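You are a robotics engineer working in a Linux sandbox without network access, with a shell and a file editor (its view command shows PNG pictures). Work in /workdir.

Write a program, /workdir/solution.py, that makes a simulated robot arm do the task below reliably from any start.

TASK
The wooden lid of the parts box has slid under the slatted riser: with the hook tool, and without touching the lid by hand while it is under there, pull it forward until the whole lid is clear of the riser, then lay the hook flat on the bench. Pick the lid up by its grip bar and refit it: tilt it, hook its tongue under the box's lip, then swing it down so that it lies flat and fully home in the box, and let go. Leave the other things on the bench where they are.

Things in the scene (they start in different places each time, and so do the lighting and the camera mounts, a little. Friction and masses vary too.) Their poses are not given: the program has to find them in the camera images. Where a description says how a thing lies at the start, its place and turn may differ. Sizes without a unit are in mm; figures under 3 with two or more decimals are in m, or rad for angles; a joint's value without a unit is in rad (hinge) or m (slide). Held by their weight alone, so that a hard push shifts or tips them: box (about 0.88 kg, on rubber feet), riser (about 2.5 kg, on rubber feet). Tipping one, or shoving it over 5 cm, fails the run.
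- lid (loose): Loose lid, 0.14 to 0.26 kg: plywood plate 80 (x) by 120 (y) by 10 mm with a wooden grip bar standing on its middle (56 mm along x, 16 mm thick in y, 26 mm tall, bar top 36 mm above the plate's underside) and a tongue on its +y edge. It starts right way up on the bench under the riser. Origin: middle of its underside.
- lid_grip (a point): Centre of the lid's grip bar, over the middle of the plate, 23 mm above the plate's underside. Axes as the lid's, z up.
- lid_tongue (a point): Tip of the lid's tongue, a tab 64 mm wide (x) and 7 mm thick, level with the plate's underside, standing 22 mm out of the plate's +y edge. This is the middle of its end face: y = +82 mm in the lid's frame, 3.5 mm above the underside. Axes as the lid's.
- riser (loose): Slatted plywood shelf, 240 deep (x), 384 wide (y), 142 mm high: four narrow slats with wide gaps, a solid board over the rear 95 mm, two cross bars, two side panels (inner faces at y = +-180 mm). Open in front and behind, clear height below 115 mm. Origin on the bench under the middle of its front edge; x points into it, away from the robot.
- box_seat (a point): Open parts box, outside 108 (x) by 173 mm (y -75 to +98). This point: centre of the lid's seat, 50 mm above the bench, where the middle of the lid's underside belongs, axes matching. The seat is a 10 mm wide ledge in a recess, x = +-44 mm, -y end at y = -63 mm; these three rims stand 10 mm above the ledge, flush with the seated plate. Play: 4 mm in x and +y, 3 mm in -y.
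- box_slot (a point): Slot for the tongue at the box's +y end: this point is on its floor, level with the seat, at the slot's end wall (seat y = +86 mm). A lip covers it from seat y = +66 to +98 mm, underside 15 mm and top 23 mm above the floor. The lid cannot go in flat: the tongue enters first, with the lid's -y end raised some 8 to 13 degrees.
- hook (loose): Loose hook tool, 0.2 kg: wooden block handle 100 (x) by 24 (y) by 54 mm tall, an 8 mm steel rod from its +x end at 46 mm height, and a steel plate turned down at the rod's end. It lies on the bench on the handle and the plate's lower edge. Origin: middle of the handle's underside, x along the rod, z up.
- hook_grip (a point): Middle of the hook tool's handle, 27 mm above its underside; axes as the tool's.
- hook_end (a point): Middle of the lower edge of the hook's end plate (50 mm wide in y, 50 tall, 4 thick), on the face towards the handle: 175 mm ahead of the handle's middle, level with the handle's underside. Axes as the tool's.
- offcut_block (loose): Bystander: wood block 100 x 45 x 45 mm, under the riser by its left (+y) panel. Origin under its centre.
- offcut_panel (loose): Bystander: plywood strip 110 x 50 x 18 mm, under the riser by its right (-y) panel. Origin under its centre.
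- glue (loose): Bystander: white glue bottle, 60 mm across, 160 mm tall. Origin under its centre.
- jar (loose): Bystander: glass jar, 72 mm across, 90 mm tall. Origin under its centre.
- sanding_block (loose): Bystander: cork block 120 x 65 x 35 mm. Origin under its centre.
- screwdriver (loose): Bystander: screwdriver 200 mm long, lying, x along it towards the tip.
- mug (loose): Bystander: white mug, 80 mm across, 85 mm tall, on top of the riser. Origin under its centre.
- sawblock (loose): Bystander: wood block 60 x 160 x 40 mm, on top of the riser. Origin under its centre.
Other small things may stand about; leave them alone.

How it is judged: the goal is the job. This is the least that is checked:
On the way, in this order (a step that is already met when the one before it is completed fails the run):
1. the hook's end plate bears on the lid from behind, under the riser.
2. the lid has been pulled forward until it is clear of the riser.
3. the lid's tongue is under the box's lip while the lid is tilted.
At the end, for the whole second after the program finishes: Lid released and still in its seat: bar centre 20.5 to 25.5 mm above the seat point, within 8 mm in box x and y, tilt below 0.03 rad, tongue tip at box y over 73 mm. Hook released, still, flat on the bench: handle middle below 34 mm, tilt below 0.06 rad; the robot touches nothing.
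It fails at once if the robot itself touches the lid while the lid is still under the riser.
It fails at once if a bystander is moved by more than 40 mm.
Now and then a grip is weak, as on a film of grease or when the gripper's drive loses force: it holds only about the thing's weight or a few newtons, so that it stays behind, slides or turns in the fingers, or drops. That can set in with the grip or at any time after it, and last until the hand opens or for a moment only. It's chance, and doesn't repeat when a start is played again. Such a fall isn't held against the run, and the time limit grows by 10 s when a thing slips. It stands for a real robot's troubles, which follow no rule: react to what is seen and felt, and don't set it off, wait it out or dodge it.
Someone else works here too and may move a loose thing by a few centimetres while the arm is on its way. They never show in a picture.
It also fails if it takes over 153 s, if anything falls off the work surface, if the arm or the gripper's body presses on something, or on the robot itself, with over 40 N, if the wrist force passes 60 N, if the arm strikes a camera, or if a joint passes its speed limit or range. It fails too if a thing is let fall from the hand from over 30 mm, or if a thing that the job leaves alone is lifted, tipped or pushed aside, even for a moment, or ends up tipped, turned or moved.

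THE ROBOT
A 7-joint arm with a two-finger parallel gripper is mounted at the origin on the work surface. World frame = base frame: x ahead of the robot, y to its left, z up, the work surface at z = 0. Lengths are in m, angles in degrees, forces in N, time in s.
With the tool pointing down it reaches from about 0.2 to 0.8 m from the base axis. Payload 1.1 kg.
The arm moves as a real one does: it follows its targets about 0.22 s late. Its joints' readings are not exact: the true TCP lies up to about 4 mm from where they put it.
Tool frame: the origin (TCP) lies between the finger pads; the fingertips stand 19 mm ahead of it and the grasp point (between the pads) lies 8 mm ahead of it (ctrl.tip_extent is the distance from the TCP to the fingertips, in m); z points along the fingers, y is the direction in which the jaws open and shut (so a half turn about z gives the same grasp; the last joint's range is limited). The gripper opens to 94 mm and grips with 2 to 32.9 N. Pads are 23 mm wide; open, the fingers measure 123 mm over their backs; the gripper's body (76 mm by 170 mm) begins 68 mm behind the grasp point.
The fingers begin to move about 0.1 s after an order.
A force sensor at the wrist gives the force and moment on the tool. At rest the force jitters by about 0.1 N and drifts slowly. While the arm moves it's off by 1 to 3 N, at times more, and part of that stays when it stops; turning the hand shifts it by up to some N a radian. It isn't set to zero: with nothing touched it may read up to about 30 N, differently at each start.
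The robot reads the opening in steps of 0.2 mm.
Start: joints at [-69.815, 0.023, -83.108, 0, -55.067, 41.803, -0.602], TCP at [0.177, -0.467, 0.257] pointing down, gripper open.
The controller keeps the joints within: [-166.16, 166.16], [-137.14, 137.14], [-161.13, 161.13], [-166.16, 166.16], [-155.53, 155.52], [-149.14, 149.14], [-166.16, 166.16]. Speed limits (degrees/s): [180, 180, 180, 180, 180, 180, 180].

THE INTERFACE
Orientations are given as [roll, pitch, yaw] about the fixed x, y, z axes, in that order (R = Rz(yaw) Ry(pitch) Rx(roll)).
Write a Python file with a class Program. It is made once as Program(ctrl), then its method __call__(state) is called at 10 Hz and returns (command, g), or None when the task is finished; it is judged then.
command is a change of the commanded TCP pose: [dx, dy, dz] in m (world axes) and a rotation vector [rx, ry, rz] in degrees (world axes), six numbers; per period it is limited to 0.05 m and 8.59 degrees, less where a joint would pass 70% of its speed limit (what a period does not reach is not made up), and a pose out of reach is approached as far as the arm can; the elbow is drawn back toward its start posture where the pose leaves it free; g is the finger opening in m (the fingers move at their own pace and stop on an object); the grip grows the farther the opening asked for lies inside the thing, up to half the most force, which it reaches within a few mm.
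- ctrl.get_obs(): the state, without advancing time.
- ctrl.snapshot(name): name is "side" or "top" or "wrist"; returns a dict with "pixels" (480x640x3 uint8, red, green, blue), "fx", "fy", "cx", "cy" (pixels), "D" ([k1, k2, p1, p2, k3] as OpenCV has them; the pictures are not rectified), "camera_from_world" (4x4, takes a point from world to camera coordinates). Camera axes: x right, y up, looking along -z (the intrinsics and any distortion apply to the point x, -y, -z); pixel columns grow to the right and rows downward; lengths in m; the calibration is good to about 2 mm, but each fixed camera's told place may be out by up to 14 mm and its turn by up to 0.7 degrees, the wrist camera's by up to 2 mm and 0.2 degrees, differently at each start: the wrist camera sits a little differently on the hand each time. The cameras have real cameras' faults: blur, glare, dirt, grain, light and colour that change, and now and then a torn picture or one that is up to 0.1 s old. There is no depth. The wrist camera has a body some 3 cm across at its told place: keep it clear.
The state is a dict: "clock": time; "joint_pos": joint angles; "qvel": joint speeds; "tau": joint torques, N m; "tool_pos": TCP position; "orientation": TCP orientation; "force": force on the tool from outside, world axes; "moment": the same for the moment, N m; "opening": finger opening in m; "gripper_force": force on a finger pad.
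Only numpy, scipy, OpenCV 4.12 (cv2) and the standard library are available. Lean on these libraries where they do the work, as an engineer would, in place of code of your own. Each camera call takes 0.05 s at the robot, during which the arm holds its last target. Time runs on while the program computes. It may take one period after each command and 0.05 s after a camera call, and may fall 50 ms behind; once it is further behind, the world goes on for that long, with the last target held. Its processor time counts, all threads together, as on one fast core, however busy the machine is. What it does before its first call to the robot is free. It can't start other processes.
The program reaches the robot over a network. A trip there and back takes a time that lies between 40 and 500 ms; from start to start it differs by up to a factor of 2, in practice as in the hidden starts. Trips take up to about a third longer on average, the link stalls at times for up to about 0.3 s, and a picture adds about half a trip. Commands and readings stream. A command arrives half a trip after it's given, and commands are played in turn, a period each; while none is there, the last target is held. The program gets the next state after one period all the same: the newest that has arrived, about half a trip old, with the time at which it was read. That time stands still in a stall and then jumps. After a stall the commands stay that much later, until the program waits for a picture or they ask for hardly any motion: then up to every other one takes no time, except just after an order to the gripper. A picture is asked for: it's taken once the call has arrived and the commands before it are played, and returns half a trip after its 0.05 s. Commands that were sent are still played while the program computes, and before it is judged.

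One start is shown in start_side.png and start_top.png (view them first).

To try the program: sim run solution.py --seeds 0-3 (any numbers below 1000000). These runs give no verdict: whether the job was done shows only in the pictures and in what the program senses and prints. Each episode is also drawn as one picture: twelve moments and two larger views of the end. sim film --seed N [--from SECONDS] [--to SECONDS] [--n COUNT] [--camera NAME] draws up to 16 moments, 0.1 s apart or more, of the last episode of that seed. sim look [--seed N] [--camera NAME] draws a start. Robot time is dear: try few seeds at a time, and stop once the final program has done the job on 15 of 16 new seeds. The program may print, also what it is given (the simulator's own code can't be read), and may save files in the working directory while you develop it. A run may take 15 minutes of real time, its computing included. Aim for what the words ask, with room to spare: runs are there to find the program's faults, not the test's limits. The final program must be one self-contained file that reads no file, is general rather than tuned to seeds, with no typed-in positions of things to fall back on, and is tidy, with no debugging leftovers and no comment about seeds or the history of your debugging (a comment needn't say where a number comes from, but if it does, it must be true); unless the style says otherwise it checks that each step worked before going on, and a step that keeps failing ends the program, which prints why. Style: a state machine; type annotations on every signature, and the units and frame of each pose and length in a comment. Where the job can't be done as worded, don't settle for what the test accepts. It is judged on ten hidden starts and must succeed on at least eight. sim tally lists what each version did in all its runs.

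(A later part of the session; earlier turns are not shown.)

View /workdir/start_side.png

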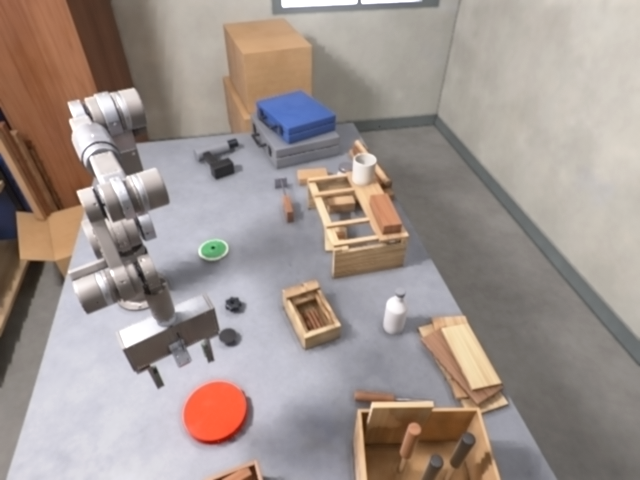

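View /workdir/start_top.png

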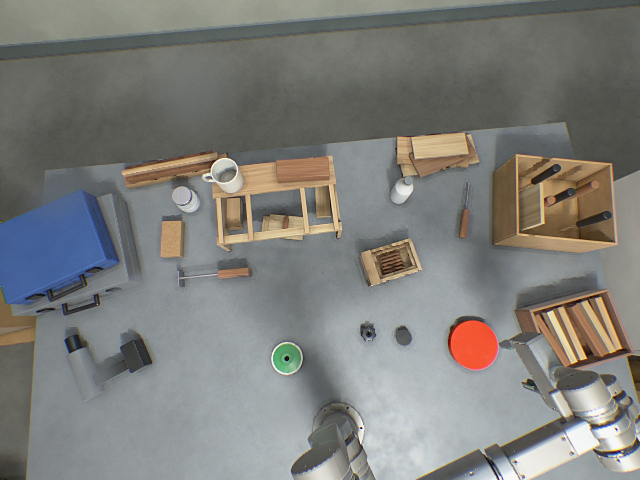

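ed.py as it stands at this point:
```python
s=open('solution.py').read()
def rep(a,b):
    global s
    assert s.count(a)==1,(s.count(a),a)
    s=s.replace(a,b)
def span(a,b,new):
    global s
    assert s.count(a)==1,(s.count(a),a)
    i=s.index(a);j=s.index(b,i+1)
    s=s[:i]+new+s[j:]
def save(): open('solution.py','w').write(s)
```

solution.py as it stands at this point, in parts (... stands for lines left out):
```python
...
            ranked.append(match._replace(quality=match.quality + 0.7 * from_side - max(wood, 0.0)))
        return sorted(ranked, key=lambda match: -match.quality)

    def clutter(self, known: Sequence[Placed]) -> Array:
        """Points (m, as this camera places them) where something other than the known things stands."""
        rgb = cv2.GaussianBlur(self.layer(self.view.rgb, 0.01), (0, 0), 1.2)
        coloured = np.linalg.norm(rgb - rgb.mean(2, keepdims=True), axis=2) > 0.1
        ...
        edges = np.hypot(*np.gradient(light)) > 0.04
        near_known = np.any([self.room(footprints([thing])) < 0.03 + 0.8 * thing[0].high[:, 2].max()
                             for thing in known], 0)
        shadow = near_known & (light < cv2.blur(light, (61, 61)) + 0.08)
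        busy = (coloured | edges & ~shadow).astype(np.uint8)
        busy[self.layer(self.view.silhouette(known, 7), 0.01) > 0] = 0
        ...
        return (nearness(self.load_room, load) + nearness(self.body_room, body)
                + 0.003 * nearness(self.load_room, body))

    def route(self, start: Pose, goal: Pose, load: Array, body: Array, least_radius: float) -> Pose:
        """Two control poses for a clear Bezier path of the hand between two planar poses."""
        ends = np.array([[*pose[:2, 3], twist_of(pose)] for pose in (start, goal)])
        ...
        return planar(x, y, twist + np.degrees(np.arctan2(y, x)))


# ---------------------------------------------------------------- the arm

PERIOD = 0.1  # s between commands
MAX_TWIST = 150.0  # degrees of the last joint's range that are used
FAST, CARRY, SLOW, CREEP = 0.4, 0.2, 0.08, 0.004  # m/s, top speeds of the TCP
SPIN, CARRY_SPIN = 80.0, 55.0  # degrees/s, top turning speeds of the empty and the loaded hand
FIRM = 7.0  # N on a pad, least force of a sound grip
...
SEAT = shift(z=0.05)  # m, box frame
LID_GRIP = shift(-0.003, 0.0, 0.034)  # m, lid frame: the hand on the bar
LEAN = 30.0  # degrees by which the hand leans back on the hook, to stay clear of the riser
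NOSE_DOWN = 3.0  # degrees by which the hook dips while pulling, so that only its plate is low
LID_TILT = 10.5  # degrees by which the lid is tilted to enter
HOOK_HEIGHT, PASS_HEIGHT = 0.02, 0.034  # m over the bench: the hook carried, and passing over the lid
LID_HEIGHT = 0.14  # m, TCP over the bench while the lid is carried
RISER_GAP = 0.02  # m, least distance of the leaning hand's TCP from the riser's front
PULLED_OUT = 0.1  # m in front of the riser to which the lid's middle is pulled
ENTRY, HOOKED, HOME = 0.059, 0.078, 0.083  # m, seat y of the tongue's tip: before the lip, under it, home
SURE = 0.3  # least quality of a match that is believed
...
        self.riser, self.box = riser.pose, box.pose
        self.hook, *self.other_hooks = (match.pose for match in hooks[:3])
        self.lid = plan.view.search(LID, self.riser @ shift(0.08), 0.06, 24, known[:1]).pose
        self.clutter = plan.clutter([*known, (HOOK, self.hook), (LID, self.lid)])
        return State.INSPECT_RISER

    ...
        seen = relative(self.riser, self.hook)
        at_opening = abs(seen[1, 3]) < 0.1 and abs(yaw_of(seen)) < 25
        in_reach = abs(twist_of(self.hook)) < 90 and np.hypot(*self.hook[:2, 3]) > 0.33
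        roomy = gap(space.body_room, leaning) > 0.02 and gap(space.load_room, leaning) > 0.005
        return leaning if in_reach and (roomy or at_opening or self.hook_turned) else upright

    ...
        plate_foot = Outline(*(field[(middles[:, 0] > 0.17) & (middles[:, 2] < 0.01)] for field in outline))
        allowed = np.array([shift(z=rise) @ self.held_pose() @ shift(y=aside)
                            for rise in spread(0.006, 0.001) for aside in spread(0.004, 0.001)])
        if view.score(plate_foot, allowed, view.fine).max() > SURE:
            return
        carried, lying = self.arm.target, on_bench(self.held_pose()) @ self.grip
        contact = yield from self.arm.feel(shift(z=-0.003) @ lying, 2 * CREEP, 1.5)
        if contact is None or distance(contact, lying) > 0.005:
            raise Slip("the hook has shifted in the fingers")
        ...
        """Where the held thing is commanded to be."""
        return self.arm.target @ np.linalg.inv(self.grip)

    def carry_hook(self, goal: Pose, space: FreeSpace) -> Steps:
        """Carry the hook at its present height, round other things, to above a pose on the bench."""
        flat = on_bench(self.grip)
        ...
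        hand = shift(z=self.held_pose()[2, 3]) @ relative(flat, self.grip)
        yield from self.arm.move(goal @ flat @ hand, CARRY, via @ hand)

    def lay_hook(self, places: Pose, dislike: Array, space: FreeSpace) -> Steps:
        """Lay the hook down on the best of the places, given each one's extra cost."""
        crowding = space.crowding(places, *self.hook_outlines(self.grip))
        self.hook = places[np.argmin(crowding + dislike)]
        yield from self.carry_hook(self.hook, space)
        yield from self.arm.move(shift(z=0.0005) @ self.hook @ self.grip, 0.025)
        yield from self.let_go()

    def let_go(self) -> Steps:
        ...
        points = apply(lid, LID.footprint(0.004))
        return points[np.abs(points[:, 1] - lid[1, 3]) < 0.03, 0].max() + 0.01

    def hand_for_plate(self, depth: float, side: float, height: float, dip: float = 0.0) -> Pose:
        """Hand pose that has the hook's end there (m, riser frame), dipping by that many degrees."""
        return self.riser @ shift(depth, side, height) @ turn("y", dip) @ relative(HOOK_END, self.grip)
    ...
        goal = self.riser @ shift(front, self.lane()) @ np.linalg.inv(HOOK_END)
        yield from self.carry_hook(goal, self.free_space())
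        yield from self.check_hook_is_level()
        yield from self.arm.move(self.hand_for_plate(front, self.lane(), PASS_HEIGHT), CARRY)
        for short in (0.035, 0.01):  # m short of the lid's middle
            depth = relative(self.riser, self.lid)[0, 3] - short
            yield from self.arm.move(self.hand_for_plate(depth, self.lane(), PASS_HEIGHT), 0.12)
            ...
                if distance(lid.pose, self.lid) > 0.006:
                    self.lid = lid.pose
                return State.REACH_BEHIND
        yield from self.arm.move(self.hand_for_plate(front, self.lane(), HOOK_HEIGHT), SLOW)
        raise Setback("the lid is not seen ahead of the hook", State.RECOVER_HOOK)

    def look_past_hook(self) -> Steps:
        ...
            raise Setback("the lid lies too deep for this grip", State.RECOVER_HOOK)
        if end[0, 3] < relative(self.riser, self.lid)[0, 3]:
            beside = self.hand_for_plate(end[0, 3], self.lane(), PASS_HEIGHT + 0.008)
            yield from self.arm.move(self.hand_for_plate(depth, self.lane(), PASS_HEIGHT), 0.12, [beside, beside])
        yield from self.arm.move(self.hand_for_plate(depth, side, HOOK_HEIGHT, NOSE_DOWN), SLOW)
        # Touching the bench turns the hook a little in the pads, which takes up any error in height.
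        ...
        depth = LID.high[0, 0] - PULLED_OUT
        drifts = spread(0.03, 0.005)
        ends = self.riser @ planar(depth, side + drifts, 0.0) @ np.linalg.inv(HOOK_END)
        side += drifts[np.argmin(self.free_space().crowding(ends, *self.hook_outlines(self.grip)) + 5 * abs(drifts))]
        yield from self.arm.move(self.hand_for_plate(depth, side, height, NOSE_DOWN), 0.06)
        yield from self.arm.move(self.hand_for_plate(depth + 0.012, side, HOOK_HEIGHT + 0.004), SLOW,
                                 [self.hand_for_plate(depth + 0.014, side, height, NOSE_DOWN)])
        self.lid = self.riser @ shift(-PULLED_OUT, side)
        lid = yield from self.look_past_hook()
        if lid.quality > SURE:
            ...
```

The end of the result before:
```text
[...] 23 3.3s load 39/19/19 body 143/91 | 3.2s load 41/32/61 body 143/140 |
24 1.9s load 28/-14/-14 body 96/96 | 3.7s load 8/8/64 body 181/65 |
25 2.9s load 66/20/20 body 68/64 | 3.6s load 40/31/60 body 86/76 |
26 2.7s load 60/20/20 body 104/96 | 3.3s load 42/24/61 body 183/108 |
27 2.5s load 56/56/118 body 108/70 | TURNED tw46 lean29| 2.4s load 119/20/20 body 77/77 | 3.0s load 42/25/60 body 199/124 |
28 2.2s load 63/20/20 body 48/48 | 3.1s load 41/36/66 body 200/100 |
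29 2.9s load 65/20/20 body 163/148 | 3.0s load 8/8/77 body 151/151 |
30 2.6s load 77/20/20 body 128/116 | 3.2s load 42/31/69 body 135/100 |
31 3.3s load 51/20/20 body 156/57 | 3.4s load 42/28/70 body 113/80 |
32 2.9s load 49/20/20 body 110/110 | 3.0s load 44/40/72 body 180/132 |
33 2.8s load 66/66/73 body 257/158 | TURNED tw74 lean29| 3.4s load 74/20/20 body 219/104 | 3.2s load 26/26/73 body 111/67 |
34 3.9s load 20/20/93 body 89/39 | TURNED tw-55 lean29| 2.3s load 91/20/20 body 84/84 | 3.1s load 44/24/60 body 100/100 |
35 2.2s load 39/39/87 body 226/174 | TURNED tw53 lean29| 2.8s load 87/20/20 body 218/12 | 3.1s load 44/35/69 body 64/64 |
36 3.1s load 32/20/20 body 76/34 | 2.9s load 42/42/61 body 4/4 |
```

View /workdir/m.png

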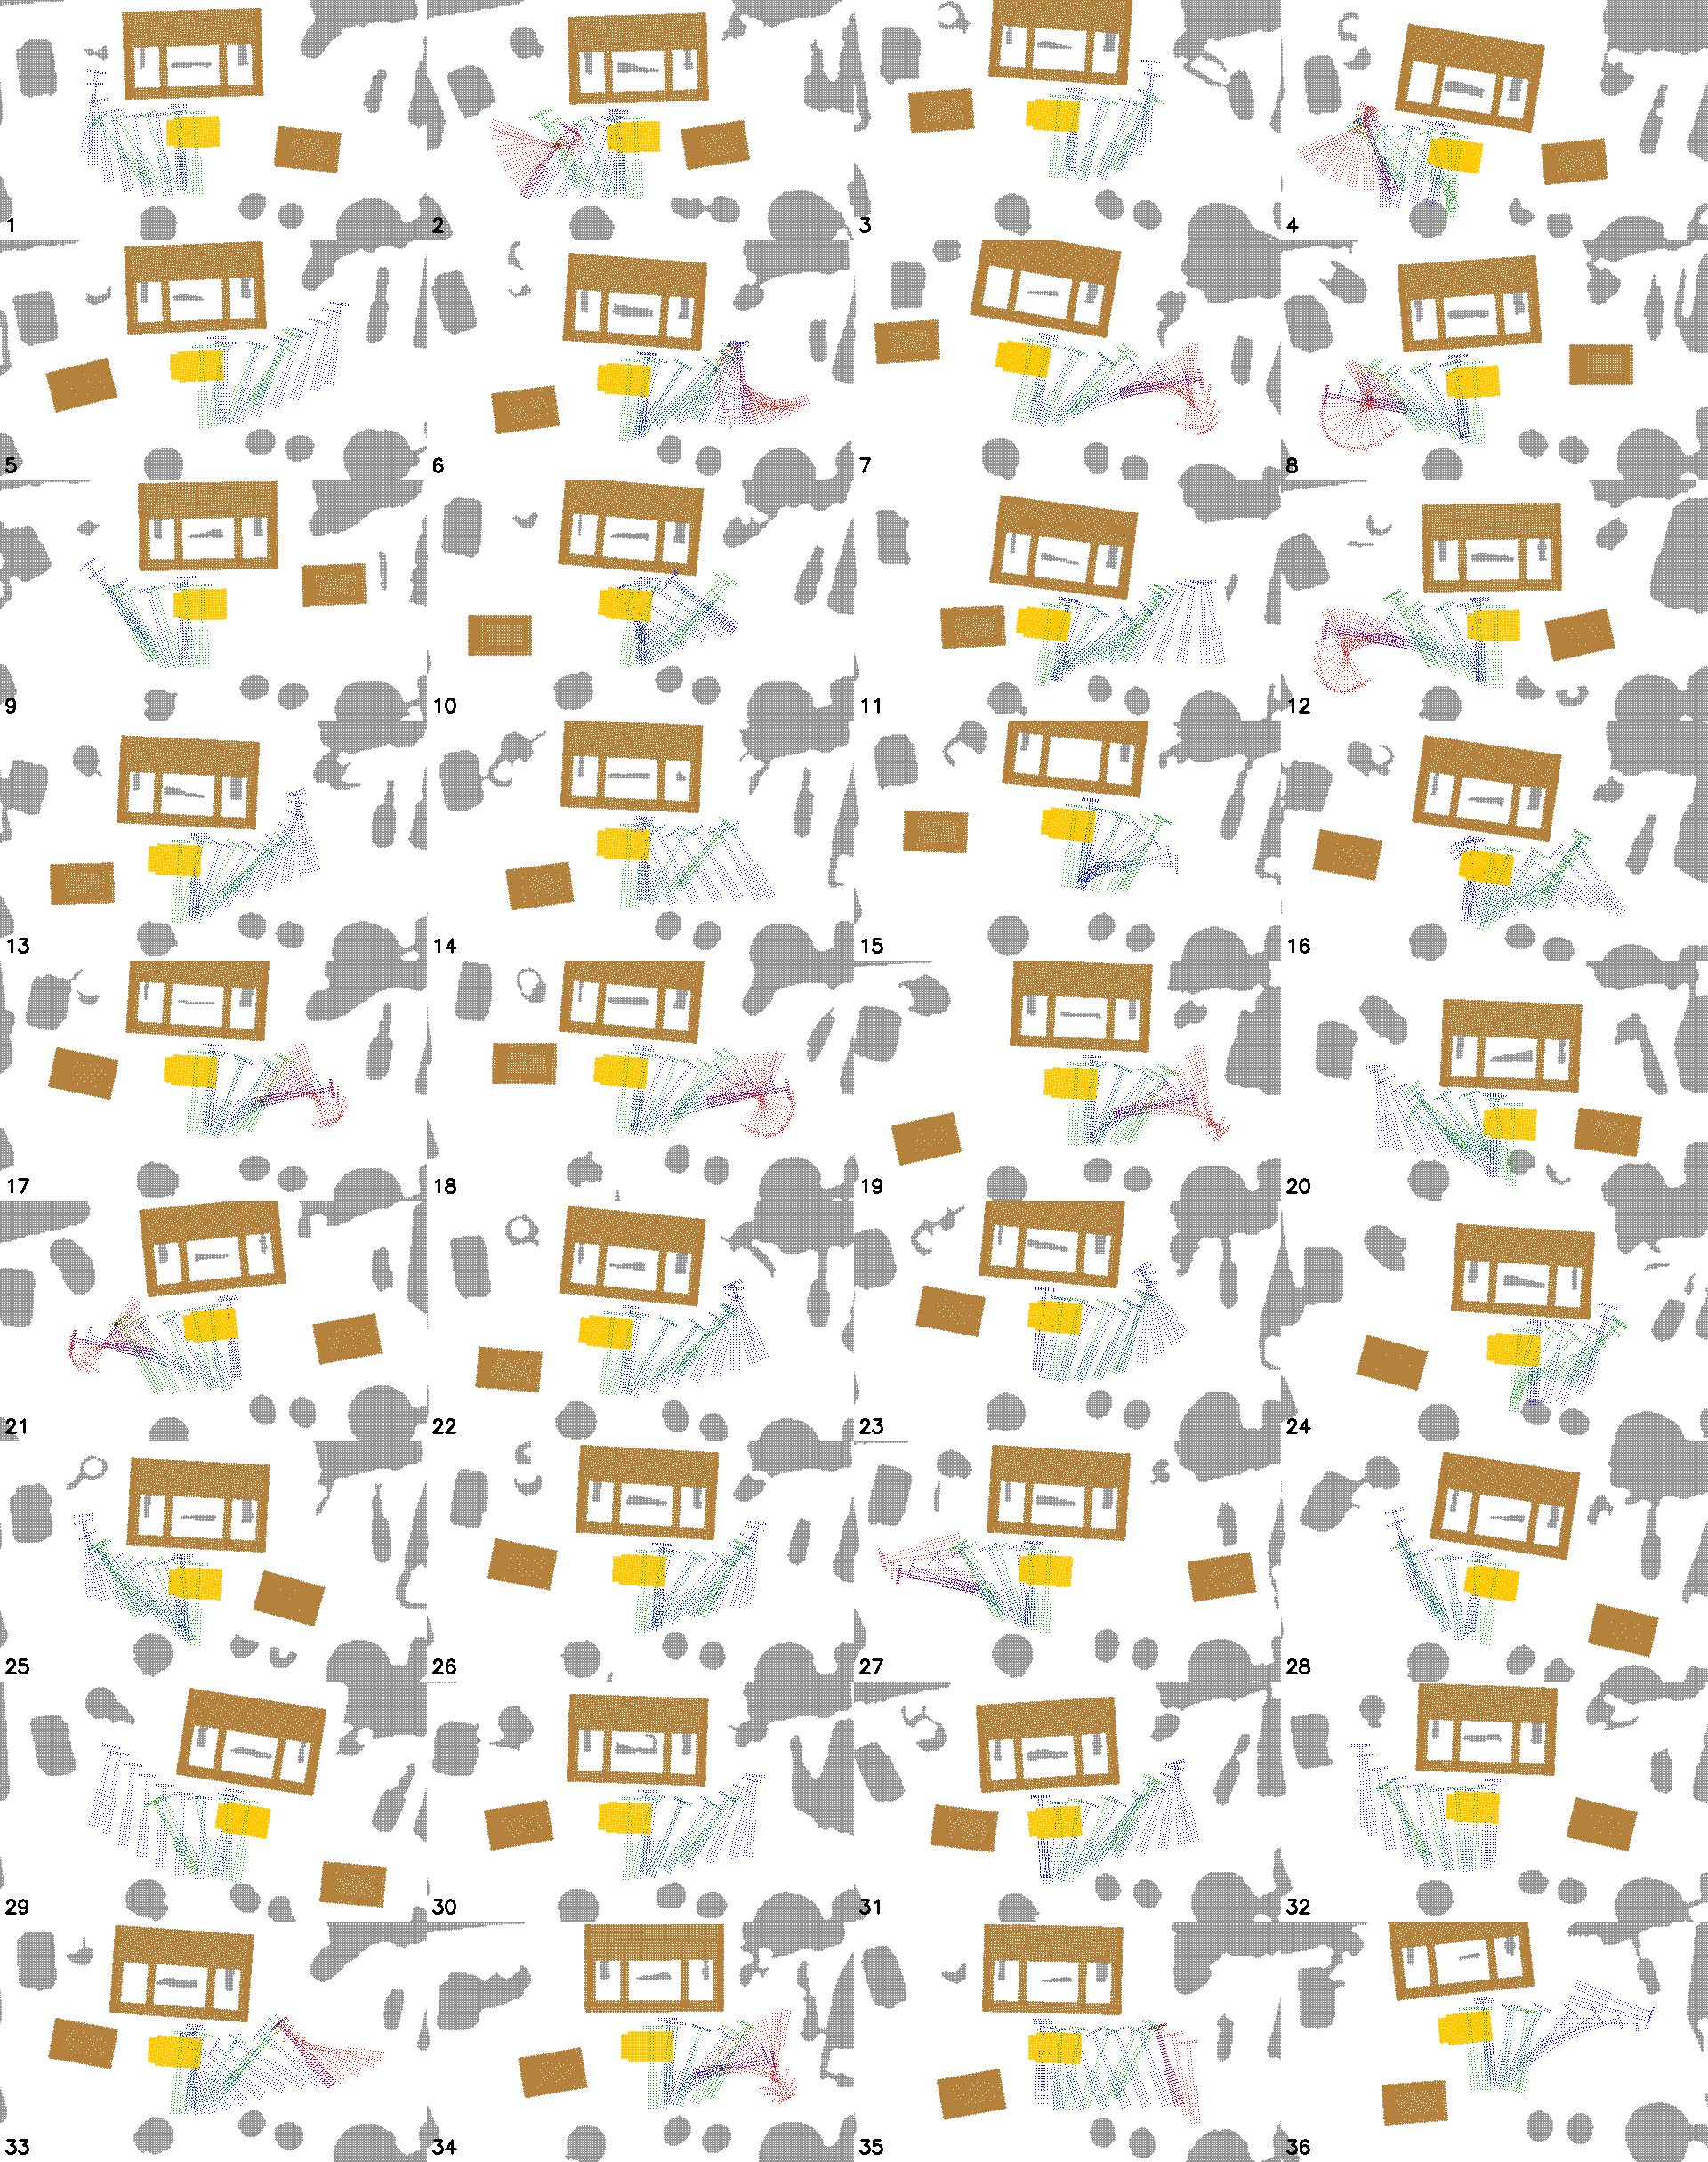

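```bash
cd /workdir; python3 - <<'E'
from ed import *
rep('''    def clutter(self, known: Sequence[Placed]) -> Array:
        """Points (m, as this camera places them) where something other than the known things stands."""''','''    def clutter(self, known: Sequence[Placed], open_bench: Array) -> Array:
        """Points (m, as this camera places them) where something other than the known things stands.

        Within the open_bench points (m), dark edges near a known thing count as its shadow.
        """''')
rep("shadow = near_known & (light","shadow = near_known & (self.room(open_bench) < 0) & (light")
rep("        self.clutter = plan.clutter([*known, (HOOK, self.hook), (LID, self.lid)])","        before_riser = apply(self.riser, patch(-0.4, 0.03, -0.6, 0.6, 0.008))\n        self.clutter = plan.clutter([*known, (HOOK, self.hook), (LID, self.lid)], before_riser)")
span("    def route(","# ---------------------------------------------------------------- the arm",'''    def route(self, start: Pose, goal: Pose, load: Array, body: Array) -> tuple[Pose, Pose]:
        """A clear Bezier path of the hand between planar poses: its two control poses, and poses along it."""
        ends = np.array([[*pose[:2, 3], twist_of(pose)] for pose in (start, goal)])
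        margin = np.array([0.2, 0.1, 70.0])  # m, m, degrees
        low = np.maximum(ends.min(0) - margin, [0.2, -0.6, -MAX_TWIST])
        high = np.minimum(ends.max(0) + margin, [0.7, 0.6, MAX_TWIST])
        progress = np.linspace(0, 1, 32)

        def controls(trials: Array) -> Array:  # x, y and twist in; x, y and yaw out
            points = np.empty((4, trials.shape[1], 3))
            points[0], points[3] = ends
            points[1:3] = trials.reshape(2, 3, -1).transpose(0, 2, 1)
            points[..., 2] += np.degrees(np.arctan2(points[..., 1], points[..., 0]))
            return points

        def cost(trials: Array) -> Array:
            path = bezier(controls(trials), progress)
            strides = np.linalg.norm(np.diff(path, axis=0) * [1, 1, 0.003], axis=2)  # m
            x, y, yaw = np.moveaxis(path[1:], 2, 0)
            cramped = np.exp((LEAST_RADIUS - np.hypot(x, y)) / 0.01)
            return (strides * (0.3 + cramped + self.crowding(planar(x, y, yaw), load, body))).sum(0)

        best = controls(evolve(cost, list(zip(low, high)) * 2, 30)[:, None])[:, 0]
        return planar(*best[1:3].T), planar(*bezier(best, progress).T)


''')
rep("FAST, CARRY","LEAST_RADIUS = 0.3  # m from the base axis, inside which the arm is cramped\nFAST, CARRY")
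span("    def carry_hook","    def lay_hook",'''    def dip_at(self, places: Pose) -> float:
        """Dip (degrees) for carrying the hook over the places: steep by clutter or near the base."""
        points = apply(places, patch(-0.05, 0.05, -0.025, 0.025, 0.015))
        crowded = Plan.room(self.clutter)[Plan.cells(points)].min() < 0.012
        cramped = tilt_of(self.grip) > 1.0 and np.linalg.norm(places[..., :2, 3], axis=-1).min() < 0.33
        return STEEP_DIP if crowded or cramped else 0.0

    def carry_hook(self, goal: Pose, space: FreeSpace) -> Steps:
        """Carry the hook low, round other things, to above a pose on the bench."""
        flat = on_bench(self.grip)
        back = np.linalg.inv(flat)
        load, body = (apply(back, points) for points in self.hook_outlines(self.grip))
        via, path = space.route(on_bench(self.held_pose()) @ flat, goal @ flat, load, body)
        dip = turn("y", self.dip_at(path @ back))
        hand = back @ shift(z=HOOK_HEIGHT) @ HOOK_END @ dip @ relative(HOOK_END, self.grip)
        if distance(self.arm.target, path[0] @ hand) > 0.006:
            yield from self.arm.move(path[0] @ hand, SLOW)
        yield from self.arm.move(path[-1] @ hand, CARRY, via @ hand)

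''')
rep("        yield from self.arm.move(shift(z=0.0005) @ self.hook @ self.grip, 0.025)\n","        yield from self.arm.move(shift(z=0.0005) @ self.hook @ self.grip, 0.03)\n")
rep("NOSE_DOWN = 3.0  # degrees by which the hook dips while pulling, so that only its plate is low","NOSE_DOWN = 3.0  # degrees by which the hook dips behind the lid, so that only its plate is low\nSTEEP_DIP = 10.0  # degrees of dip that lift the handle over small things")
rep("PULLED_OUT = 0.1 ","PULLED_OUT = 0.092 ")
rep('''        if view.score(plate_foot, allowed, view.fine).max() > SURE:
            return
''','''        seen = view.score(plate_foot, allowed, view.fine).max() > SURE
        if seen or self.dip_at(on_bench(self.held_pose())) > 0:  # a steep dip: no room to touch down
            return
''')
rep('''        contact = yield from self.arm.feel(shift(z=-0.003) @ lying''','''        if tilt_of(self.held_pose()) > NOSE_DOWN:
            yield from self.arm.move(shift(z=HOOK_HEIGHT) @ lying, SLOW)
            yield from self.arm.settle()
        contact = yield from self.arm.feel(shift(z=-0.003) @ lying''')
rep('''        yield from self.arm.move(self.hand_for_plate(front, self.lane(), PASS_HEIGHT), CARRY)
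''','''        entrance = self.hand_for_plate(front, self.lane(), PASS_HEIGHT)
        yield from self.arm.move(entrance, CARRY)
''')
rep("        yield from self.arm.move(self.hand_for_plate(front, self.lane(), HOOK_HEIGHT), SLOW)\n","        yield from self.arm.move(entrance, SLOW)\n")
span("    def hand_for_plate","    def lane",'''    def hand_for_plate(self, depth: float, side: float, height: float, dip: float | None = None) -> Pose:
        """Hand pose that has the hook's end there (m, riser frame); the dip (degrees) defaults to dip_at's."""
        end = self.riser @ shift(depth, side)
        if dip is None:
            dip = self.dip_at(end @ np.linalg.inv(HOOK_END))
        return end @ shift(z=height) @ turn("y", dip) @ relative(HOOK_END, self.grip)

''')
rep("for short in (0.035, 0.01):","for short in (0.035, 0.01, -0.015):")
rep("self.hand_for_plate(depth, self.lane(), PASS_HEIGHT), 0.12, [beside, beside])","self.hand_for_plate(depth, self.lane(), PASS_HEIGHT, 0.0), 0.12, [beside] * 2)")
span("        side += drifts[","        self.lid = self.riser @ shift(-PULLED",'''        load, body = self.hook_outlines(self.grip)
        load = np.vstack([load, apply(HOOK_END @ shift(-LID.high[0, 0]), LID.footprint(0.03))])
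        side += drifts[np.argmin(self.free_space().crowding(ends, load, body) + 5 * np.abs(drifts))]
        yield from self.arm.move(self.hand_for_plate(depth, side, height, STEEP_DIP), 0.06)
        yield from self.arm.move(self.hand_for_plate(depth + 0.012, side, HOOK_HEIGHT + 0.004), SLOW,
                                 [self.hand_for_plate(depth + 0.014, side, height + 0.004, STEEP_DIP)])
''')
rep("gap(space.load_room, leaning) > 0.005","gap(space.load_room, leaning) > 0.01")
save()
E
OMP_NUM_THREADS=1 python3 tplan.py | grep -E "^(4|20|24|10|36|21|27) "; bash go.sh 20 | tee o.txt; grep -q Traceback o.txt || (bash go.sh 24; bash go.sh 36; bash go.sh 11)
```

```text
4 3.6s load 66/46/56 body 202/107 | TURNED tw-16 lean29| 3.1s load 56/-11/-11 body 126/122 | 4.3s load -8/-8/53 body 181/79 |
10 3.5s load -14/-14/20 body 102/67 | 2.9s load 41/35/64 body 180/82 |
20 3.7s load 43/8/8 body 123/60 | 4.2s load -19/-28/58 body 99/64 |
21 3.0s load 34/34/108 body 63/55 | TURNED tw52 lean29| 2.5s load 104/20/20 body 77/76 | 2.8s load 43/41/76 body 200/168 |
24 2.8s load 28/-11/-11 body 96/92 | 4.2s load 8/8/64 body 181/72 |
27 2.4s load 56/56/118 body 108/70 | TURNED tw46 lean29| 2.4s load 114/20/20 body 77/77 | 2.7s load 42/25/60 body 199/124 |
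36 3.1s load 32/20/20 body 76/34 | 2.6s load 42/42/61 body 4/4 |
seed 20: stopped at 92.00 s: the force at the wrist passed 60 N (92.0 s, 3.83 s of it while the program computed)
  peaks (forces smoothed over 0.04 s; joint_speed as a share of its limit): {'wrist_N': 60.38, 'joint_speed': 0.5}; upsets: ['hook was moved 26 mm at 7.8 s']
  printed:
    0.0 SURVEY
       hooks (358.1 267.2 0.0|6.3)0.94 (357.7 267.9 0.0|-159.1)0.62
    0.0 INSPECT_RISER
       #2 RISER (489.0 -74.6 0.0|-0.4) d (-2.8 10.8 0.0|-0.7) q0.44 v2.14
       #2 LID (547.6 -95.9 0.0|11.0) d (-1.2 -10.0 0.0|11.4) q0.48 v0.70
    5.0 LOCATE_HOOK
       #3 HOOK (337.2 290.3 0.0|6.8) d (-16.6 14.2 0.0|0.5) q0.55 v1.23
    8.4 GRASP_HOOK
       #4 HOOK (339.6 290.7 0.0|4.6) d (2.4 0.2 0.0|-2.3) q0.57 v0.22
    18.4 AIM_HOOK
       #6 LID (547.4 -95.1 0.0|12.9) d (-0.0 0.9 0.0|1.9) q0.51 v0.58
    25.7 REACH_BEHIND
    30.9 PULL
       #7 LID (400.5 -71.1 0.0|-0.1) d (3.5 -6.3 0.0|0.4) q0.54 v0.67
    35.7 PARK_HOOK
       #8 HOOK (361.3 179.4 0.0|30.7) d (0.9 -1.2 0.0|0.7) q0.60 v0.32
    44.6 LOCATE_BOX
       #9 BOX (375.1 -374.1 0.0|-6.1) d (3.8 5.8 0.0|-0.3) q0.57 v1.46
    47.9 LOCATE_LID
       #10 LID (399.3 -71.3 0.0|0.4) d (-1.2 -0.2 0.0|0.5) q0.55 v0.70
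       #11 LID (399.6 -71.2 0.0|0.5) d (0.3 0.1 0.0|0.1) q0.47 v0.70
    53.2 GRASP_LID
    58.1 CARRY_LID
       #12 LID (363.4 -395.9 101.1|-7.0) d (-1.2 -0.8 -0.0|-0.9) q0.50 v0.34
       #12 BOX (374.8 -374.2 0.0|-6.4) d (-0.3 -0.2 0.0|-0.3) q0.51 v0.96
    62.3 LOWER_TONGUE
       feel True [-0.      0.0588  0.0034]
    66.9 HOOK_TONGUE
       feel False [0.     0.078  0.0054]
    71.8 SWING_DOWN
       feel True [0.0009 0.0822 0.0034]
    79.7 VERIFY
       #13 BOX (375.3 -374.7 0.0|-6.0) d (0.6 -0.4 0.0|0.4) q0.56 v1.10
       #13 LID (358.1 -389.6 50.0|-6.1) d (-15.5 -16.7 0.0|-0.2) q0.32 v0.72
       #14 BOX (375.3 -374.6 0.0|-6.0) d (0.6 -0.3 0.0|0.4) q0.55 v1.10
       #14 LID (358.1 -389.7 50.0|-6.0) d (-15.5 -16.9 0.0|0.0) q0.32 v0.72
    VERIFY failed: the lid is not seated
    82.4 SEARCH_LID
       #16 LID (348.2 -399.6 0.0|-2.0) d (-24.5 -28.4 0.0|4.4) q0.27 v0.75
       #16 LID (354.0 -390.9 30.0|-2.9) d (-19.7 -19.1 0.0|3.4) q0.31 v0.77
       #16 LID (362.5 -353.6 60.0|-1.9) d (-15.4 18.9 0.0|4.5) q0.29 v0.77
       tilted (348.9 -403.1 23.0|-6.0) [ 11.9 -33.1] 0.35
       tilted (355.1 -388.7 43.3|-3.6) [  7.5 -13.7] 0.28
       tilted (363.8 -355.1 69.7|-6.8) [14.1 -7.7] 0.33
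    87.9 GRASP_LID
seed 20 drawn, picture: /workdir/pics/film_11_20.png
1 run
seed 24: ran (146.22 s, 3.21 s of it while the program computed)
  peaks (forces smoothed over 0.04 s; joint_speed as a share of its limit): {'wrist_N': 2.54, 'joint_speed': 0.56}; upsets: ['hook was moved 35 mm at 3.8 s']
  printed:
    0.0 SURVEY
       hooks (401.7 -266.0 0.0|-11.2)1.11 (397.0 -264.7 0.0|166.0)0.82
    0.0 INSPECT_RISER
       #2 RISER (545.5 -71.3 0.0|-0.1) d (10.9 -15.0 0.0|-0.2) q0.31 v2.34
       #2 LID (603.1 -73.3 0.0|-9.8) d (-2.4 -2.2 0.0|-9.7) q0.39 v0.69
    5.1 LOCATE_HOOK
       #3 HOOK (378.5 -299.9 0.0|-11.7) d (-29.8 -25.2 0.0|-0.5) q0.47 v1.30
    8.9 GRASP_HOOK
       #4 HOOK (379.3 -298.4 0.0|-11.2) d (0.5 1.7 0.0|0.5) q0.60 v0.26
    19.0 AIM_HOOK
       #6 LID (605.8 -72.2 0.0|-10.4) d (2.5 1.6 0.0|-0.6) q0.50 v0.38
    25.6 REACH_BEHIND
    30.7 PULL
       #7 LID (458.6 -56.4 0.0|0.1) d (5.1 -8.3 0.0|0.2) q0.44 v0.69
    35.9 PARK_HOOK
       #8 HOOK (391.7 -240.9 0.0|-69.9) d (1.4 1.3 0.0|0.1) q0.60 v0.32
    44.7 LOCATE_BOX
       #9 BOX (389.6 263.0 0.0|-12.0) d (3.3 -2.4 0.0|-0.4) q0.45 v1.46
    48.1 LOCATE_LID
       #10 LID (456.4 -56.5 0.0|0.1) d (-2.2 -0.2 0.0|-0.0) q0.35 v0.70
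       #11 LID (457.2 -57.2 0.0|0.5) d (0.8 -0.7 0.0|0.4) q0.35 v0.70
    54.4 GRASP_LID
    59.7 CARRY_LID
       #12 LID (378.2 249.1 100.0|-12.8) d (-0.2 5.5 0.0|-0.8) q0.33 v0.35
       #12 BOX (390.5 263.3 0.0|-11.9) d (0.9 0.5 0.0|0.2) q0.50 v0.56
       #13 LID (378.6 249.3 99.9|-12.9) d (0.2 5.7 0.0|-0.9) q0.32 v0.35
       #13 BOX (390.5 263.3 0.0|-11.8) d (0.9 0.5 0.0|0.2) q0.51 v0.56
    CARRY_LID failed: the lid has shifted in the fingers
    65.3 RECOVER_LID
    66.4 RETURN_LID
       feel False [ 0.1151 -0.219  -0.05  ]
    76.0 LOCATE_LID
       #14 LID (456.6 -55.5 0.0|0.4) d (-0.6 1.7 0.0|-0.1) q0.39 v0.70
       #15 LID (457.2 -56.2 0.0|1.0) d (0.6 -0.7 0.0|0.6) q0.35 v0.70
    80.6 GRASP_LID
    85.9 CARRY_LID
       #16 LID (378.5 248.7 100.0|-13.0) d (0.2 5.7 0.0|-1.0) q0.32 v0.35
       #16 BOX (390.5 263.3 0.0|-11.9) d (0.8 0.5 0.0|0.2) q0.50 v0.56
       #17 LID (378.4 248.6 99.9|-13.0) d (0.1 5.6 0.0|-1.0) q0.32 v0.35
       #17 BOX (390.3 263.1 0.0|-11.8) d (0.7 0.3 0.0|0.2) q0.50 v0.56
    CARRY_LID failed: the lid has shifted in the fingers
    91.5 RECOVER_LID
    92.8 RETURN_LID
       feel False [ 0.1142 -0.2181 -0.05  ]
    102.3 LOCATE_LID
       #18 LID (456.2 -54.5 0.0|1.0) d (-1.0 1.7 0.0|0.0) q0.37 v0.70
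       #19 LID (457.1 -55.1 0.0|1.3) d (0.9 -0.6 0.0|0.4) q0.36 v0.70
    106.9 GRASP_LID
    112.2 CARRY_LID
       #20 LID (378.2 248.5 100.0|-12.8) d (-0.1 5.5 0.0|-0.8) q0.33 v0.35
       #20 BOX (390.5 263.2 0.0|-11.7) d (0.9 0.4 0.0|0.3) q0.50 v0.56
       #21 LID (378.5 248.8 99.8|-12.9) d (0.2 5.9 0.0|-0.9) q0.34 v0.35
       #21 BOX (390.5 263.2 0.0|-11.7) d (0.9 0.4 0.0|0.3) q0.51 v0.56
    CARRY_LID failed: the lid has shifted in the fingers
    117.7 RECOVER_LID
    118.9 RETURN_LID
       feel False [ 0.1134 -0.2172 -0.05  ]
    128.3 LOCATE_LID
       #22 LID (456.4 -53.3 0.0|1.4) d (-0.7 1.8 0.0|0.0) q0.38 v0.70
       #23 LID (457.0 -53.9 0.0|1.7) d (0.6 -0.6 0.0|0.4) q0.35 v0.70
    132.9 GRASP_LID
    138.2 CARRY_LID
       #24 LID (378.2 248.5 100.0|-12.8) d (-0.1 5.5 0.0|-0.8) q0.33 v0.35
       #24 BOX (390.5 263.3 0.0|-11.8) d (0.8 0.5 0.0|0.2) q0.51 v0.56
       #25 LID (378.7 248.8 99.8|-13.0) d (0.3 5.9 0.0|-1.0) q0.33 v0.35
       #25 BOX (390.5 263.3 0.0|-11.8) d (0.8 0.5 0.0|0.2) q0.51 v0.56
    Giving up, CARRY_LID keeps failing: the lid has shifted in the fingers
    id 81442 qmax [ 70.  52. 147.  33.  64.  45.  82.]
seed 24 drawn, picture: /workdir/pics/film_12_24.png
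1 run
seed 36: stopped at 137.78 s: the force at the wrist passed 60 N (137.78 s, 4.12 s of it while the program computed)
  peaks (forces smoothed over 0.04 s; joint_speed as a share of its limit): {'wrist_N': 60.71, 'joint_speed': 0.44}
  printed:
    0.0 SURVEY
       hooks (621.6 -321.9 0.0|-116.9)1.06 (620.2 -472.4 0.0|15.5)0.67
    0.0 INSPECT_RISER
       #2 RISER (656.0 36.1 0.0|-0.7) d (-2.3 2.5 0.0|-0.4) q0.53 v2.40
       #2 LID (716.2 33.6 0.0|6.7) d (0.3 -1.3 0.0|7.4) q0.42 v0.70
    4.8 LOCATE_HOOK
       #3 HOOK (624.8 -317.2 0.0|-123.7) d (-4.5 3.9 0.0|-6.7) q0.58 v0.93
    8.2 GRASP_HOOK
       #4 HOOK (621.6 -316.0 0.0|-121.2) d (0.8 -3.3 0.0|2.5) q0.54 v0.38
    17.1 TURN_HOOK
    21.3 GRASP_HOOK
       #5 HOOK (488.2 -221.0 0.0|-79.9) d (0.6 -2.0 0.0|0.1) q0.65 v0.26
    28.8 AIM_HOOK
       #7 LID (718.8 35.6 0.0|9.0) d (2.7 1.7 0.0|2.3) q0.51 v0.42
    34.9 REACH_BEHIND
    39.8 PULL
       #8 LID (568.9 10.7 0.0|-1.1) d (5.2 5.2 0.0|-0.3) q0.49 v0.72
    44.7 PARK_HOOK
       #9 HOOK (421.2 -162.3 0.0|-19.4) d (1.9 -1.7 0.0|0.6) q0.65 v0.32
    52.0 LOCATE_BOX
       #10 BOX (373.2 200.2 0.0|-2.6) d (6.8 -1.1 0.0|-0.2) q0.63 v1.46
    54.9 LOCATE_LID
       #11 LID (567.2 10.1 0.0|-1.0) d (-1.6 -0.6 0.0|0.0) q0.50 v0.70
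       #12 LID (567.2 10.0 0.0|-1.1) d (-0.1 -0.1 0.0|-0.0) q0.47 v0.70
    59.8 GRASP_LID
    64.6 CARRY_LID
       #13 LID (365.1 175.2 101.6|-2.5) d (1.2 -3.8 0.0|0.0) q0.48 v0.34
       #13 BOX (373.4 201.1 0.0|-2.6) d (0.2 1.0 0.0|0.0) q0.59 v0.93
    68.5 LOWER_TONGUE
       feel True [0.0003 0.0593 0.0075]
    LOWER_TONGUE failed: the tongue did not come down on the slot's floor
    71.7 RETURN_LID
       feel True [ 0.2006 -0.1001 -0.0428]
    80.2 LOCATE_LID
       #14 LID (567.3 12.0 0.0|-1.1) d (0.1 1.9 0.0|-0.1) q0.50 v0.70
       #15 LID (567.3 11.9 0.0|-1.1) d (-0.0 -0.1 0.0|0.0) q0.47 v0.70
    84.4 GRASP_LID
    89.2 CARRY_LID
       #16 LID (365.0 178.3 101.2|-2.4) d (0.8 -1.4 0.0|0.2) q0.49 v0.34
       #16 BOX (373.5 200.6 0.0|-2.4) d (0.1 -0.5 0.0|0.1) q0.58 v0.93
    93.1 LOWER_TONGUE
       feel True [0.0002 0.059  0.    ]
    98.2 HOOK_TONGUE
       feel False [0.    0.078 0.002]
    103.0 SWING_DOWN
       feel True [ 0.0005  0.0833 -0.0001]
    110.7 VERIFY
       #17 BOX (373.4 200.4 0.0|-2.4) d (-0.1 -0.3 0.0|0.0) q0.65 v1.10
       #17 LID (386.2 200.9 50.0|-1.8) d (12.8 1.1 0.0|0.6) q0.34 v0.64
       #18 BOX (373.5 200.4 0.0|-2.5) d (0.1 -0.3 0.0|-0.0) q0.65 v1.10
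       #18 LID (386.0 200.9 50.0|-1.9) d (12.5 1.0 0.0|0.6) q0.34 v0.64
    VERIFY failed: the lid is not seated
    113.2 SEARCH_LID
       #20 LID (348.8 173.5 0.0|1.8) d (-24.0 -29.5 0.0|4.3) q0.28 v0.77
       #20 LID (354.0 182.4 30.0|1.2) d (-19.2 -20.4 0.0|3.7) q0.29 v0.75
       #20 LID (387.7 219.1 60.0|-6.4) d (12.9 17.7 0.0|-4.0) q0.27 v0.77
       tilted (351.4 181.0 29.5|-0.2) [ 10.8 -13.4] 0.31
       tilted (352.4 182.3 31.7|-0.2) [ 9.7 -9.6] 0.36
       tilted (386.1 204.0 65.1|-3.3) [-10.4  11.8] 0.36
    118.5 GRASP_LID
    124.1 RETURN_LID
    RETURN_LID failed: the jaws lost their hold
    125.5 RECOVER_LID
    128.3 SEARCH_LID
       #22 LID (394.1 173.0 0.0|-5.0) d (7.3 -31.5 0.0|-2.0) q0.27 v0.77
       #22 LID (391.1 177.4 30.0|-4.8) d (4.0 -27.3 0.0|-1.8) q0.28 v0.77
       #22 LID (387.1 191.8 60.0|-5.3) d (-0.8 -13.1 0.0|-2.3) q0.27 v0.77
       tilted (391.7 178.3 26.3|-2.2) [-11.5 -14.5] 0.33
       tilted (389.3 182.4 44.9|-4.7) [-9.2 -9. ] 0.35
       tilted (381.9 191.4 87.2|-2.1) [-1.8 12.4] 0.34
    132.7 GRASP_LID
seed 36 drawn, picture: /workdir/pics/film_13_36.png
1 run
seed 11: stopped at 115.08 s: the force at the wrist passed 60 N (115.08 s, 4.59 s of it while the program computed)
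  peaks (forces smoothed over 0.04 s; joint_speed as a share of its limit): {'wrist_N': 60.25, 'joint_speed': 0.69}
  printed:
    0.0 SURVEY
       hooks (426.8 -451.3 0.0|21.3)0.76 (873.7 597.5 0.0|100.8)0.65
    0.0 INSPECT_RISER
       #2 RISER (548.1 17.6 0.0|-1.8) d (11.3 -1.1 0.0|-0.5) q0.48 v2.29
       #2 LID (604.0 32.2 0.0|-11.9) d (-4.6 8.0 0.0|-10.1) q0.46 v0.59
    5.1 LOCATE_HOOK
       #3 HOOK (431.7 -454.4 0.0|21.1) d (-6.6 0.8 0.0|-0.3) q0.54 v0.93
    8.5 GRASP_HOOK
       #4 HOOK (435.4 -455.7 0.0|20.4) d (3.0 -2.5 0.0|-0.7) q0.54 v0.35
    18.1 AIM_HOOK
       #6 LID (603.9 30.8 0.0|-11.8) d (0.2 -1.5 0.0|0.1) q0.47 v0.40
    25.8 REACH_BEHIND
    30.9 PULL
       #7 LID (460.4 31.6 0.0|-1.6) d (3.9 -5.3 0.0|0.2) q0.43 v0.82
    36.0 PARK_HOOK
       #8 HOOK (406.8 -181.6 0.0|-29.9) d (2.4 -0.4 0.0|0.1) q0.61 v0.32
    44.1 LOCATE_BOX
       #9 BOX (424.1 234.7 0.0|8.3) d (3.4 -3.4 0.0|0.0) q0.61 v1.46
    47.3 LOCATE_LID
       #10 LID (459.8 32.7 0.0|-1.8) d (-0.6 1.1 0.0|-0.2) q0.51 v0.70
       #11 LID (459.8 32.4 0.0|-1.7) d (0.1 -0.3 0.0|0.0) q0.44 v0.70
    52.5 GRASP_LID
    57.9 CARRY_LID
       #12 LID (418.6 210.5 101.3|7.4) d (-0.8 -1.9 0.0|-0.8) q0.40 v0.34
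       #12 BOX (424.2 235.7 0.0|8.1) d (0.3 1.0 0.0|-0.2) q0.56 v0.96
    61.4 LOWER_TONGUE
       feel True [0.0001 0.059  0.0009]
    66.6 HOOK_TONGUE
       feel False [0.     0.078  0.0029]
    71.3 SWING_DOWN
       feel True [0.0006 0.0833 0.0004]
    79.3 VERIFY
       #13 BOX (424.3 235.0 0.0|8.5) d (-0.0 -0.7 0.0|0.4) q0.61 v1.10
       #13 LID (439.5 218.6 50.0|10.0) d (12.6 -18.4 0.0|1.5) q0.22 v0.77
       #14 BOX (424.3 235.0 0.0|8.5) d (0.0 -0.7 0.0|0.4) q0.61 v1.10
       #14 LID (439.4 218.5 50.0|9.8) d (12.5 -18.5 0.0|1.2) q0.22 v0.77
    VERIFY failed: the lid is not seated
    82.2 SEARCH_LID
       #16 LID (404.1 204.2 0.0|12.1) d (-25.0 -29.6 0.0|4.0) q0.25 v0.75
       #16 LID (408.0 213.8 30.0|11.5) d (-19.8 -20.7 0.0|3.4) q0.27 v0.75
       #16 LID (434.5 252.3 60.0|7.7) d (11.9 13.7 0.0|-0.4) q0.27 v0.77
       tilted (406.8 209.5 27.6|6.0) [ 19.1 -20. ] 0.32
       tilted (407.6 212.5 33.0|7.7) [ 18.1 -11.7] 0.32
       tilted (434.8 237.9 68.5|8.9) [-8.7 21.4] 0.27
    87.7 GRASP_LID
    GRASP_LID failed: the fingers landed on something
    93.2 SEARCH_LID
       #18 LID (406.8 208.2 0.0|11.3) d (-1.4 -4.2 0.0|3.7) q0.26 v0.70
       #18 LID (409.1 215.2 30.0|11.2) d (1.8 2.5 0.0|3.6) q0.29 v0.70
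       #18 LID (406.7 253.0 60.0|12.5) d (4.5 40.2 0.0|4.8) q0.27 v0.77
       tilted (408.3 209.8 22.1|6.4) [ 15.6 -18.3] 0.33
       tilted (408.9 213.8 32.0|8.1) [14.7 -7.7] 0.33
       tilted (412.0 246.8 89.5|8.9) [  4.6 -12.3] 0.29
    98.6 GRASP_LID
    GRASP_LID failed: the fingers landed on something
    104.3 SEARCH_LID
       #20 LID (406.5 207.6 0.0|11.2) d (-3.3 -5.8 0.0|3.0) q0.26 v0.70
       #20 LID (409.0 215.1 30.0|11.1) d (0.3 1.3 0.0|2.9) q0.28 v0.70
       #20 LID (406.7 253.1 60.0|12.5) d (3.4 39.2 0.0|4.3) q0.27 v0.77
       tilted (408.0 209.1 18.0|10.7) [  5.4 -17.3] 0.29
       tilted (408.9 213.8 32.7|8.2) [14.9 -7.6] 0.33
       tilted (412.1 247.1 89.2|8.8) [  4.9 -12.7] 0.29
    109.8 GRASP_LID
seed 11 drawn, picture: /workdir/pics/film_14_11.png
1 run
```

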